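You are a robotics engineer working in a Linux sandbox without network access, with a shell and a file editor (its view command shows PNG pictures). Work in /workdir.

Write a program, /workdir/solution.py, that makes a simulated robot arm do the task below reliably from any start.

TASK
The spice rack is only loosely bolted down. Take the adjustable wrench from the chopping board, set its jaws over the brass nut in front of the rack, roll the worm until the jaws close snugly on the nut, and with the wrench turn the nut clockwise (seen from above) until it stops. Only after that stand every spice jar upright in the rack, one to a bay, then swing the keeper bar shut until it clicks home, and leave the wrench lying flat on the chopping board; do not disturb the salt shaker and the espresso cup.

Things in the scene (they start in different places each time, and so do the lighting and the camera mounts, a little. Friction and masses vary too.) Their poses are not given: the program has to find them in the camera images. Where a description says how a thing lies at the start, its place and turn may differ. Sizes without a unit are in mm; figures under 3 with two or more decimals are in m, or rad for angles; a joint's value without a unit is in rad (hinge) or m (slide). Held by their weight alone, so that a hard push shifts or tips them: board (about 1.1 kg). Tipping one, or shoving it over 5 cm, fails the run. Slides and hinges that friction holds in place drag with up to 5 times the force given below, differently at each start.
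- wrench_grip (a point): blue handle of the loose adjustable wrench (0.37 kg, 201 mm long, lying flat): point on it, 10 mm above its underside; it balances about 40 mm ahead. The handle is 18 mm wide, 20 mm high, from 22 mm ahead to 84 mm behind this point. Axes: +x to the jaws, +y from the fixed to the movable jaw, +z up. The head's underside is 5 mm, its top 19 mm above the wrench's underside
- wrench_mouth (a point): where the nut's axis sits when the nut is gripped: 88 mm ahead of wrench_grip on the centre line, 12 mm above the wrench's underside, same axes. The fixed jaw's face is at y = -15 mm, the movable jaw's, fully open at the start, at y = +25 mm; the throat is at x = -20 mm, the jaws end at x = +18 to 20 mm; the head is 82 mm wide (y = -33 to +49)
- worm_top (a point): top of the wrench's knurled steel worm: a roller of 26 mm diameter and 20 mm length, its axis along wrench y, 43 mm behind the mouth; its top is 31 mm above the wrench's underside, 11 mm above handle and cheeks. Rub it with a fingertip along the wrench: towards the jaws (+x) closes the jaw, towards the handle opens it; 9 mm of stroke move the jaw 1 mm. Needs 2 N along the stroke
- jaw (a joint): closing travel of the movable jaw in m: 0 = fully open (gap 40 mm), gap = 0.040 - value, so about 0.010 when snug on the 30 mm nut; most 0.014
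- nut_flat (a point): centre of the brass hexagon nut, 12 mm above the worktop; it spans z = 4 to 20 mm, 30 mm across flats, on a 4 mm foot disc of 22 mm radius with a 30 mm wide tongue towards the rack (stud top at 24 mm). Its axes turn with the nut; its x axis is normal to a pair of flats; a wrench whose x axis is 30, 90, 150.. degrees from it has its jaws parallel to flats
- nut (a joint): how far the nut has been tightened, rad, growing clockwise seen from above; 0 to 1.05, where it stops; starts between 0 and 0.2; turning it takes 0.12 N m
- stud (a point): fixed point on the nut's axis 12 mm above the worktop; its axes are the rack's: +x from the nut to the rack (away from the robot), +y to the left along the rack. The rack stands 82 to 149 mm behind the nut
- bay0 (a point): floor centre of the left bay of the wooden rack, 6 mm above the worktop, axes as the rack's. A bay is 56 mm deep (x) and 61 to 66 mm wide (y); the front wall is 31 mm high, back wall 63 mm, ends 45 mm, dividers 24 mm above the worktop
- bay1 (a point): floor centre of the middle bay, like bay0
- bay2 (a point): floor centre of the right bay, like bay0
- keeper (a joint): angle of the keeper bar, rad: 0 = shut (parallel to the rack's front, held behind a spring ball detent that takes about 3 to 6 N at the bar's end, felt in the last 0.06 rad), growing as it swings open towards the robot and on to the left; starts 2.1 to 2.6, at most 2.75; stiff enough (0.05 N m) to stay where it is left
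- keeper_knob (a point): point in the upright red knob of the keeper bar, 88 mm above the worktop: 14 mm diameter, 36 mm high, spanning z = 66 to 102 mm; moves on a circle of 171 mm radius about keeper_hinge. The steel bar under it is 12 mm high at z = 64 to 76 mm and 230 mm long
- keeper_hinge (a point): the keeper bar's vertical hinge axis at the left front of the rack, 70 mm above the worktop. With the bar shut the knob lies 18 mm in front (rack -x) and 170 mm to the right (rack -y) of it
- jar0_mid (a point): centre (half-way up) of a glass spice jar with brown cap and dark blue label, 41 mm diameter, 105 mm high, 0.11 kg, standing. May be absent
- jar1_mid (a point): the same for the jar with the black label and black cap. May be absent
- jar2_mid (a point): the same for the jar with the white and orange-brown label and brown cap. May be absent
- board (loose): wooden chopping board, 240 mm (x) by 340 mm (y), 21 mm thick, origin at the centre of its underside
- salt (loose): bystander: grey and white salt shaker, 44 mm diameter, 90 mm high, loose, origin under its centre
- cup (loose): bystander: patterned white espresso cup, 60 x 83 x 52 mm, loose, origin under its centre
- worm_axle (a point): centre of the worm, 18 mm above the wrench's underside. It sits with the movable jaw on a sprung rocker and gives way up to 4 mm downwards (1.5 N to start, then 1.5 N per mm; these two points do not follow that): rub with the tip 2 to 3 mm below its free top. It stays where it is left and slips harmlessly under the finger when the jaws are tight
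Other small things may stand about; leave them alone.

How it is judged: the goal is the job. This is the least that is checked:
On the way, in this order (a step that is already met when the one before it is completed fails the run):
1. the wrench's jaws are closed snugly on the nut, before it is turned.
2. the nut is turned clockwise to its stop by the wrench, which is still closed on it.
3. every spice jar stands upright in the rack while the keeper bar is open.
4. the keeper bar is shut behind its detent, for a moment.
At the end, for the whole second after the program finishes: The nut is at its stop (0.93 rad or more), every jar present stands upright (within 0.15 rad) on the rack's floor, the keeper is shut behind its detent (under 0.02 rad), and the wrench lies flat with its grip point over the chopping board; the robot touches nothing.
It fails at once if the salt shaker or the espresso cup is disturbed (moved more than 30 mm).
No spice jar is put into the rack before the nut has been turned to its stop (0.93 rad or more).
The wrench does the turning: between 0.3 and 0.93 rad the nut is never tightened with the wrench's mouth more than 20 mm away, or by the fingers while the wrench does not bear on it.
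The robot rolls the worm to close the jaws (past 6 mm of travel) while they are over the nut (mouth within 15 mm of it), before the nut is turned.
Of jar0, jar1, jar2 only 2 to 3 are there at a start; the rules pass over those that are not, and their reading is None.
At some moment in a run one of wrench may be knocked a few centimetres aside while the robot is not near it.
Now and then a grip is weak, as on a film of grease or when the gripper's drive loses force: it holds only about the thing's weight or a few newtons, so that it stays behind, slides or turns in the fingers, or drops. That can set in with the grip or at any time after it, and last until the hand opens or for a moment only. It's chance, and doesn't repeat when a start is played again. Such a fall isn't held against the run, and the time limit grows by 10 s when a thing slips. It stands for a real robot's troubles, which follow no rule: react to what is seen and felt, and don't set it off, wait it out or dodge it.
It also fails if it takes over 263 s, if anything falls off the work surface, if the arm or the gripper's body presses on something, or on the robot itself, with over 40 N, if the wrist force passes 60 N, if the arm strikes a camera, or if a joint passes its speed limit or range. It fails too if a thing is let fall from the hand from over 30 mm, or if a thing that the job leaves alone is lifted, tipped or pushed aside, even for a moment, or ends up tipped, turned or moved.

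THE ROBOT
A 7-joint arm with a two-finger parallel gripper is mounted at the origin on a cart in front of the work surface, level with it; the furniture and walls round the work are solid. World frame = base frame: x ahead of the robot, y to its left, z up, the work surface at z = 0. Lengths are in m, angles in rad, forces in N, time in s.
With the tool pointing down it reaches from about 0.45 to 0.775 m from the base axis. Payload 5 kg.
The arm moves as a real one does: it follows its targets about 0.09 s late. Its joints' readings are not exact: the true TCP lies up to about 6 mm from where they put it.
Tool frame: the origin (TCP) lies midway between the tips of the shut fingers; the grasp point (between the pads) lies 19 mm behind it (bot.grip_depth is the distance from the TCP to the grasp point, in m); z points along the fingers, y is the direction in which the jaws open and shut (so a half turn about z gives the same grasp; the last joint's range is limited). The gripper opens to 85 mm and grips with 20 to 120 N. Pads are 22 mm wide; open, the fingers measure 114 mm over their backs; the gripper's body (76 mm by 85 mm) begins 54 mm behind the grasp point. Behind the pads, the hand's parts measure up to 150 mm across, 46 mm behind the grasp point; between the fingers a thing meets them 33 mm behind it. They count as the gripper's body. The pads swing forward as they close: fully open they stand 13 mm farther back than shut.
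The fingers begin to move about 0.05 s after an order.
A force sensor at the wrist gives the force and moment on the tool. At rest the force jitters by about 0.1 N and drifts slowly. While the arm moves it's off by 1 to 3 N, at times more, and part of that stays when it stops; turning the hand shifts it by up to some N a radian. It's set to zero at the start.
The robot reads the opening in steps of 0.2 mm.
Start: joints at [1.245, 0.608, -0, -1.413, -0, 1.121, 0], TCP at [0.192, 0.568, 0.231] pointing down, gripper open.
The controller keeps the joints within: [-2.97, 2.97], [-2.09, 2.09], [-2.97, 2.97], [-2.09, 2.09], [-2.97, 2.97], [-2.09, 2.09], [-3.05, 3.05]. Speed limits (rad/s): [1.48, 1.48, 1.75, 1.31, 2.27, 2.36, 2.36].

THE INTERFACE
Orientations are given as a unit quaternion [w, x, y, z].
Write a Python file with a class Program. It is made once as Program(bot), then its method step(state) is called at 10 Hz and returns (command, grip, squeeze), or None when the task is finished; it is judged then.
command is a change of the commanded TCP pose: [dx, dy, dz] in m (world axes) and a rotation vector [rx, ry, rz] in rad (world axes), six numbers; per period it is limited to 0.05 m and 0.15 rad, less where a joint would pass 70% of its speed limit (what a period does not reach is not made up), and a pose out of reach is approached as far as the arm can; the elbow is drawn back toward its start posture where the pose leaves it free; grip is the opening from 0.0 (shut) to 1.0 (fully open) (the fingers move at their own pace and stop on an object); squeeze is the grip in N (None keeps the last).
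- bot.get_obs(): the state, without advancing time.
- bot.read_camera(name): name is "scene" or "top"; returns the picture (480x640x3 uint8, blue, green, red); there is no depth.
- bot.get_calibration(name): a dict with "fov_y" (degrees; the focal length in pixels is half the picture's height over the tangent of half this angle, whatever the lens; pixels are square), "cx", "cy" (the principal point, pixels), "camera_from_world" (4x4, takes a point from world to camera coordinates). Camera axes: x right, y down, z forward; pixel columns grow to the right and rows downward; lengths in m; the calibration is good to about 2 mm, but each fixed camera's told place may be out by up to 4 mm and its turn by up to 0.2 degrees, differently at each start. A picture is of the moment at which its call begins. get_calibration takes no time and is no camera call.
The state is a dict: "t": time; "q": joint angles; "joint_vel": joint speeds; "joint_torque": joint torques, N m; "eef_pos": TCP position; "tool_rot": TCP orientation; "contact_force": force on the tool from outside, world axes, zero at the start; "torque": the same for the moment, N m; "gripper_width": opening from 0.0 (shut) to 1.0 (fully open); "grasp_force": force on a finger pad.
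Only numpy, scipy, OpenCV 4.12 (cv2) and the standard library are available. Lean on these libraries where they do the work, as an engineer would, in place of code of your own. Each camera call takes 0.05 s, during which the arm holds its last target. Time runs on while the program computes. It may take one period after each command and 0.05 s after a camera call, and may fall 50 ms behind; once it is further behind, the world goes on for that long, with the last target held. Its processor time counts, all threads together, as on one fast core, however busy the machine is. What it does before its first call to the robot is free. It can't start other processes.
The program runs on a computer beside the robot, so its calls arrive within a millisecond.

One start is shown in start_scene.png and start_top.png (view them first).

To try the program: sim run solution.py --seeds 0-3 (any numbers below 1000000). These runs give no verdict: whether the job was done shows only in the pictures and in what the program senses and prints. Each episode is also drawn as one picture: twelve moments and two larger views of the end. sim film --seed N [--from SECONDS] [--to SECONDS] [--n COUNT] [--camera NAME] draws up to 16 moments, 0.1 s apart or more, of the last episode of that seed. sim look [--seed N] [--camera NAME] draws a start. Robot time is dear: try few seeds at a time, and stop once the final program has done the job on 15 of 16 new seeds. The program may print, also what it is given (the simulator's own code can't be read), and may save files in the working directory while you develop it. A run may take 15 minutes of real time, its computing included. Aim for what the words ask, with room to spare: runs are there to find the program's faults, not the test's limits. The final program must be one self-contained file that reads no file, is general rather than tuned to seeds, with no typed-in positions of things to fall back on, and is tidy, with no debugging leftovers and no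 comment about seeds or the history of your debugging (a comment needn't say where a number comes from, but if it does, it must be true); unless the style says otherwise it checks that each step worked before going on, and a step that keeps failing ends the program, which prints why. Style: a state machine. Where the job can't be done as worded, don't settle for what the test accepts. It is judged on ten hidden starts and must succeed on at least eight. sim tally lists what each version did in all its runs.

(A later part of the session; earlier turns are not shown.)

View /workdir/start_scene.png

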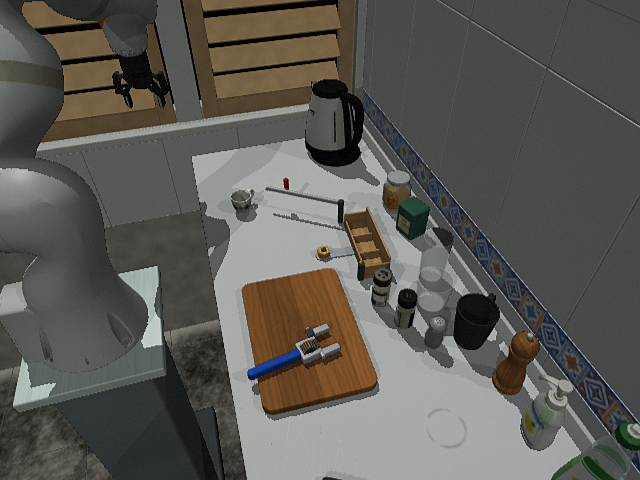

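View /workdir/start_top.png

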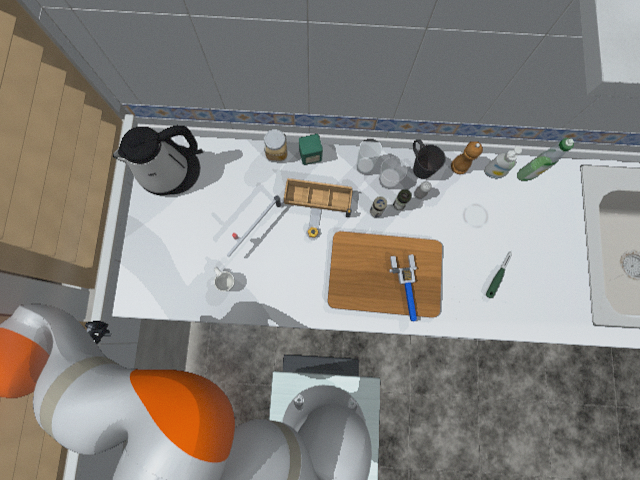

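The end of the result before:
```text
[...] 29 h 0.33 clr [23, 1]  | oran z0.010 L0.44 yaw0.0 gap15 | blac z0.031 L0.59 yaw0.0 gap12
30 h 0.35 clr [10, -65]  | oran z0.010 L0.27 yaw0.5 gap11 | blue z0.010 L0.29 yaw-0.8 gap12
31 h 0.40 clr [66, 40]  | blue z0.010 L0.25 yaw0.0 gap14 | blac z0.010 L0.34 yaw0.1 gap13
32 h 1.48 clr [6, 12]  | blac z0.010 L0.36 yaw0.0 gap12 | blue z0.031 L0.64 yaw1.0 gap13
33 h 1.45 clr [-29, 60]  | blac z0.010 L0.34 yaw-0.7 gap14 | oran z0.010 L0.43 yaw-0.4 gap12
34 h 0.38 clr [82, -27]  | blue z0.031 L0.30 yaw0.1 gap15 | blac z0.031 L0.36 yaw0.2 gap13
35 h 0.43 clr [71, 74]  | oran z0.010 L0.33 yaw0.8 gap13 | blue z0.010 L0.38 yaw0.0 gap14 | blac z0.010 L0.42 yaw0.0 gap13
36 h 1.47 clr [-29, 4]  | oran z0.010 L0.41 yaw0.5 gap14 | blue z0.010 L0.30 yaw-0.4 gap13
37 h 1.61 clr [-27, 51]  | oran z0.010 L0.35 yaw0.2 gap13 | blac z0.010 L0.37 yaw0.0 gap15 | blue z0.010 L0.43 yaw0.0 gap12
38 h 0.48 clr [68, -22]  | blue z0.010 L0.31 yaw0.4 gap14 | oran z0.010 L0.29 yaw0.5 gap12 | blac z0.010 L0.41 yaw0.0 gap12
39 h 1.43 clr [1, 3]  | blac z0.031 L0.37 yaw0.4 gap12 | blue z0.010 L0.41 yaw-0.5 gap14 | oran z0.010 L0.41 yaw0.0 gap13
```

```bash
cd /workdir; cat > summ.sh <<'E'
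grep -v '   see\|   rub\|^ *[0-9.]* *[0-9. -]*\]$\|jar [-0-9]\| s  \|drawn' $1 | cut -c1-190
E
sim run dev.py --seeds 37,39,36,100,101,102 > r1.txt; sh summ.sh r1.txt
```

```text
seed 37: ran (153.17 s, 1.32 s of it while the program computed)
  peaks (forces smoothed over 0.04 s; joint_speed as a share of its limit): {'wrist_N': 20.06, 'joint_speed': 0.56}
  printed:
               [0.5502 0.2076 0.0388] 0.003 h 1.61 [ 0.4314 -0.2088 -0.0357] [ 0.3714 -0.2819  0.0958] {'blue-label jar': array([ 0.62 , -0.261]), 'black jar': array([ 0.606, -0.158]), 'oran
              fit [ 2.0319 -0.1645 -4.4067] [1.465] [ 1.1978 -3.1706 -3.6324]
              down 0.0040856841304319075
              felt 5.36711843265032
              felt 5.925827414078719
              stop -0.124 6.2 [ 8.   9.7  9.9  9.9 10.2  9.9 10.3 10.5]
              weight 1.13
              floor 0.000610581376959976 0.03999180327868852
              weight 1.35
              floor 0.000659513539096282 0.03999180327868852
              weight 0.31
              setback: the jar stayed behind
              weight 1.36
              floor 0.0001916955794997316 0.03999180327868852
               {'blue-label jar': array([ 0.1155, -0.066 ]), 'black jar': array([ 0.1155, -0.0001]), 'orange jar': array([0.1133, 0.0621])}
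              keeper 2.531374345925776 -0.026000000000000134 [ 0.3  0.5  0.1  0.4  0.1  0.1 -0.3  0.2  0.  -0.1  0.4 -0.1 -0.2  0.1  0.  -0.2 -0.  -0.3  0.   0.1  0.2 -0.2  0.   3.7  5.1  5.
               -0.012230589842375711 (array([ 0.423 , -0.2141,  0.5359]), np.float64(0.02584378578545175))
              done: nut tight, jars racked, keeper shut, wrench on the board
    log 0.06419
seed 39: ran (158.02 s, 1.22 s of it while the program computed)
  peaks (forces smoothed over 0.04 s; joint_speed as a share of its limit): {'wrist_N': 34.27, 'joint_speed': 0.6}
  printed:
               [ 0.5031  0.1497 -0.0393] -0.102 h 1.43 [ 0.4576 -0.2064 -0.0209] [ 0.4335 -0.2184 -0.6777] {'blue-label jar': array([ 0.631, -0.165]), 'black jar': array([ 0.647, -0.078]), '
              setback: the wrench did not come up level
              fit [ 3.2379  0.0724 -3.1503] [0.6017] [ 6.2023 -0.1235 -3.1502]
              down 0.0033519825178495617
              felt 6.251012010380934
              felt 6.256807362331462
              stop -0.074 4.8 [ 4.5  5.2  5.4  5.5  6.9  7.4  8.9 10.6]
              weight 1.23
              floor 0.00011181126306750166 0.03999180327868852
              weight 1.01
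              floor -5.209046411210061e-05 0.03999180327868852
              weight 1.2
              floor -0.0004939017792723321 0.03999180327868852
               {'blue-label jar': array([ 0.1167, -0.002 ]), 'black jar': array([0.1154, 0.066 ]), 'orange jar': array([ 0.1165, -0.067 ])}
              keeper 2.201734321125321 -0.026000000000000134 [-0.   0.1  0.1  0.2  0.8  0.2  0.3  0.   0.1  0.5  0.3  0.1  0.4  0.6  0.4  0.2  0.4  0.4  0.3  0.2  0.1 -0.2  1.1  5.1  5.3  5.
               -0.0072508611463634595 (array([ 0.4492, -0.2124,  0.4714]), np.float64(0.024052730734600843))
              done: nut tight, jars racked, keeper shut, wrench on the board
    log 0.02301
seed 36: ran (137.94 s, 1.19 s of it while the program computed)
  peaks (forces smoothed over 0.04 s; joint_speed as a share of its limit): {'wrist_N': 28.31, 'joint_speed': 0.7}
  printed:
               [ 0.5495  0.195  -0.0192] -0.079 h 1.47 [ 0.4813 -0.1651  0.0321] [ 0.4269 -0.216  -0.1052] {'blue-label jar': array([ 0.697, -0.113]), 'orange jar': array([ 0.669, -0.179])} 
              fit [-0.6193  2.8307  0.5343] [1.4289] [ 3.8589  7.1896 -3.4842]
              down 0.003851405512343569
              felt 3.8088437934983097
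              felt 5.115585743394647
              stop -0.053 2.8 [2.8 2.7 3.  3.9 5.3 6.2 7.  8.2]
              setback: the wrench did not come up level
               (array([0.474 , 0.153 , 0.5098]), np.float64(0.00035835661906549006)) None
              weight 0.75
              floor 8.846916065451127e-05 0.03999180327868852
              weight 1.27
              floor -0.00020624496127789882 0.03999180327868852
               {'blue-label jar': array([ 0.1165, -0.066 ]), 'orange jar': array([0.1155, 0.001 ])}
              keeper 2.207814525405202 -0.026000000000000134 [-0.2  0.   0.1  0.1 -0.2 -0.1  0.   0.1  0.4  0.3  0.4  0.2  0.1  0.1  0.2  0.3  0.1  0.4 -0.1  0.  -0.1  0.4  0.   1.9  5.   4.
               -0.019334764341167644 (array([ 0.4722, -0.1713,  0.5103]), np.float64(0.021383887363292723))
              done: nut tight, jars racked, keeper shut, wrench on the board
    log 0.03717
seed 100: ran (201.57 s, 1.68 s of it while the program computed)
  peaks (forces smoothed over 0.04 s; joint_speed as a share of its limit): {'wrist_N': 24.38, 'joint_speed': 0.46}
  printed:
               [ 0.5239  0.2165 -0.0895] -0.1 h 1.38 [ 0.431  -0.2703  0.033 ] [ 0.4272 -0.2851 -1.0799] {'blue-label jar': array([ 0.699, -0.044]), 'black jar': array([ 0.674, -0.175]), 'or
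              setback: the wrench slipped or caught on the way
               (array([0.494 , 0.1196, 1.0109]), np.float64(0.006553093537179767)) None
              fit [0.9653 0.533  2.4385] [1.0426] [ 4.2112  3.7835 -3.3707]
              down 0.007513541213205615
              setback: the jaws did not go down over the nut
              fit [-0.0492 -1.7611  2.3113] [0.3547] [ 4.1621  2.0223 -3.3707]
              down 0.003331963551298004
              felt 6.5969198332878305
              felt 3.98361392929552
              stop -0.053 2.0 [1.7 1.1 1.6 2.  3.9 5.  6.6 7.4]
              weight 1.49
              floor 0.0006003913297680241 0.03999180327868852
              weight 1.56
              floor -0.00017657072534502105 0.03999180327868852
              weight 1.42
              floor -0.0002737085396045946 0.03999180327868852
               {'blue-label jar': array([0.1166, 0.0011]), 'black jar': array([ 0.1153, -0.066 ]), 'orange jar': array([0.1154, 0.067 ])}
              keeper 2.32240078874425 -0.030000000000000138 [ 0.2  0.2  0.5  0.4  0.2  0.1  0.   0.2  0.4  0.5  0.3  0.2  0.2 -0.   0.3  0.6  0.1  0.1  0.6  0.6  0.6  0.7  0.7  0.2  5.9  5.6
               -0.01910611540991885 (array([ 0.4222, -0.2756,  0.414 ]), np.float64(0.023283977227454507))
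              done: nut tight, jars racked, keeper shut, wrench on the board
    log 0.07815
seed 101: ran (138.84 s, 1.29 s of it while the program computed)
  peaks (forces smoothed over 0.04 s; joint_speed as a share of its limit): {'wrist_N': 17.63, 'joint_speed': 0.49}
  printed:
               [0.5671 0.1555 0.0202] -0.086 h 0.46 [ 0.4229 -0.2684 -0.0096] [ 0.4183 -0.2497 -0.4965] {'blue-label jar': array([ 0.63 , -0.295]), 'black jar': array([ 0.675, -0.01 ])} [0.3
              setback: the wrench slipped or caught on the way
              setback: the wrench did not come up level
              fit [ 0.3485  2.5387 -0.8796] [1.455] [-0.2654  2.8597 -3.303 ]
              down 0.0034698532835150085
              felt 5.966416354175599
              felt 6.6337199055656475
              stop -0.035 3.8 [ 4.2  4.2  3.6  3.5  4.9  6.9  8.8 10.2]
              weight 1.0
              floor 0.0002648726601377771 0.03999180327868852
              weight 1.32
              floor -6.457666021729425e-05 0.03999180327868852
               {'blue-label jar': array([ 0.1145, -0.066 ]), 'black jar': array([0.1135, 0.001 ])}
              keeper 2.601072008237135 -0.030000000000000138 [-0.1  0.2  0.1 -0.   0.1  0.5  0.2  0.2  0.4  0.3  0.3  0.4 -0.   0.3  0.5  0.3  0.1  0.6  0.5  0.5  0.5  0.3  0.6  0.5  2.1  5.
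               -0.010387372149792276 (array([ 0.4041, -0.2597, -0.5135]), np.float64(0.022944584961789468))
              done: nut tight, jars racked, keeper shut, wrench on the board
    log 0.07018
seed 102: ran (135.37 s, 1.27 s of it while the program computed)
  peaks (forces smoothed over 0.04 s; joint_speed as a share of its limit): {'wrist_N': 19.93, 'joint_speed': 0.63}
  printed:
               [ 0.5478  0.1801 -0.0414] -0.02 h 0.46 [ 0.4745 -0.1759  0.0056] [ 0.5236 -0.2221  1.5577] {'blue-label jar': array([ 0.665, -0.087]), 'black jar': array([ 0.588, -0.397])} [0
              fit [ 2.2852  3.0625 -1.7089] [0.6505] [-0.3193  2.2683 -3.1697]
              down 0.002691765145170614
              felt 7.615901954866561
              felt 3.496474837111372
              stop -0.042 5.7 [ 6.6  6.9  6.6  6.8  6.9  8.8  9.8 10.8]
              weight 1.47
              floor None 0.04019584309133489
              setback: the jar was not felt to meet the bay's floor
               {'blue-label jar': array([0.1156, 0.0001]), 'black jar': array([ 0.0641, -0.5749])}
              weight 1.88
              floor -0.00019862294282874116 0.04019584309133489
               {'blue-label jar': array([0.1156, 0.0001]), 'black jar': array([ 0.1145, -0.066 ])}
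              keeper 2.380220417806559 -0.03400000000000014 [-0.1  0.1 -0.2 -0.   0.2  0.4 -0.   0.2  0.6  0.6  0.4  0.7  0.5  0.4  0.3  0.3  0.4  0.4 -0.1  0.1 -0.4  0.3  0.2  0.6  0.6  3.8
               -0.014757283825793114 (array([ 0.4801, -0.1623, -0.7718]), np.float64(0.021358891032296802))
              done: nut tight, jars racked, keeper shut, wrench on the board
    log 0.04451
6 run
```

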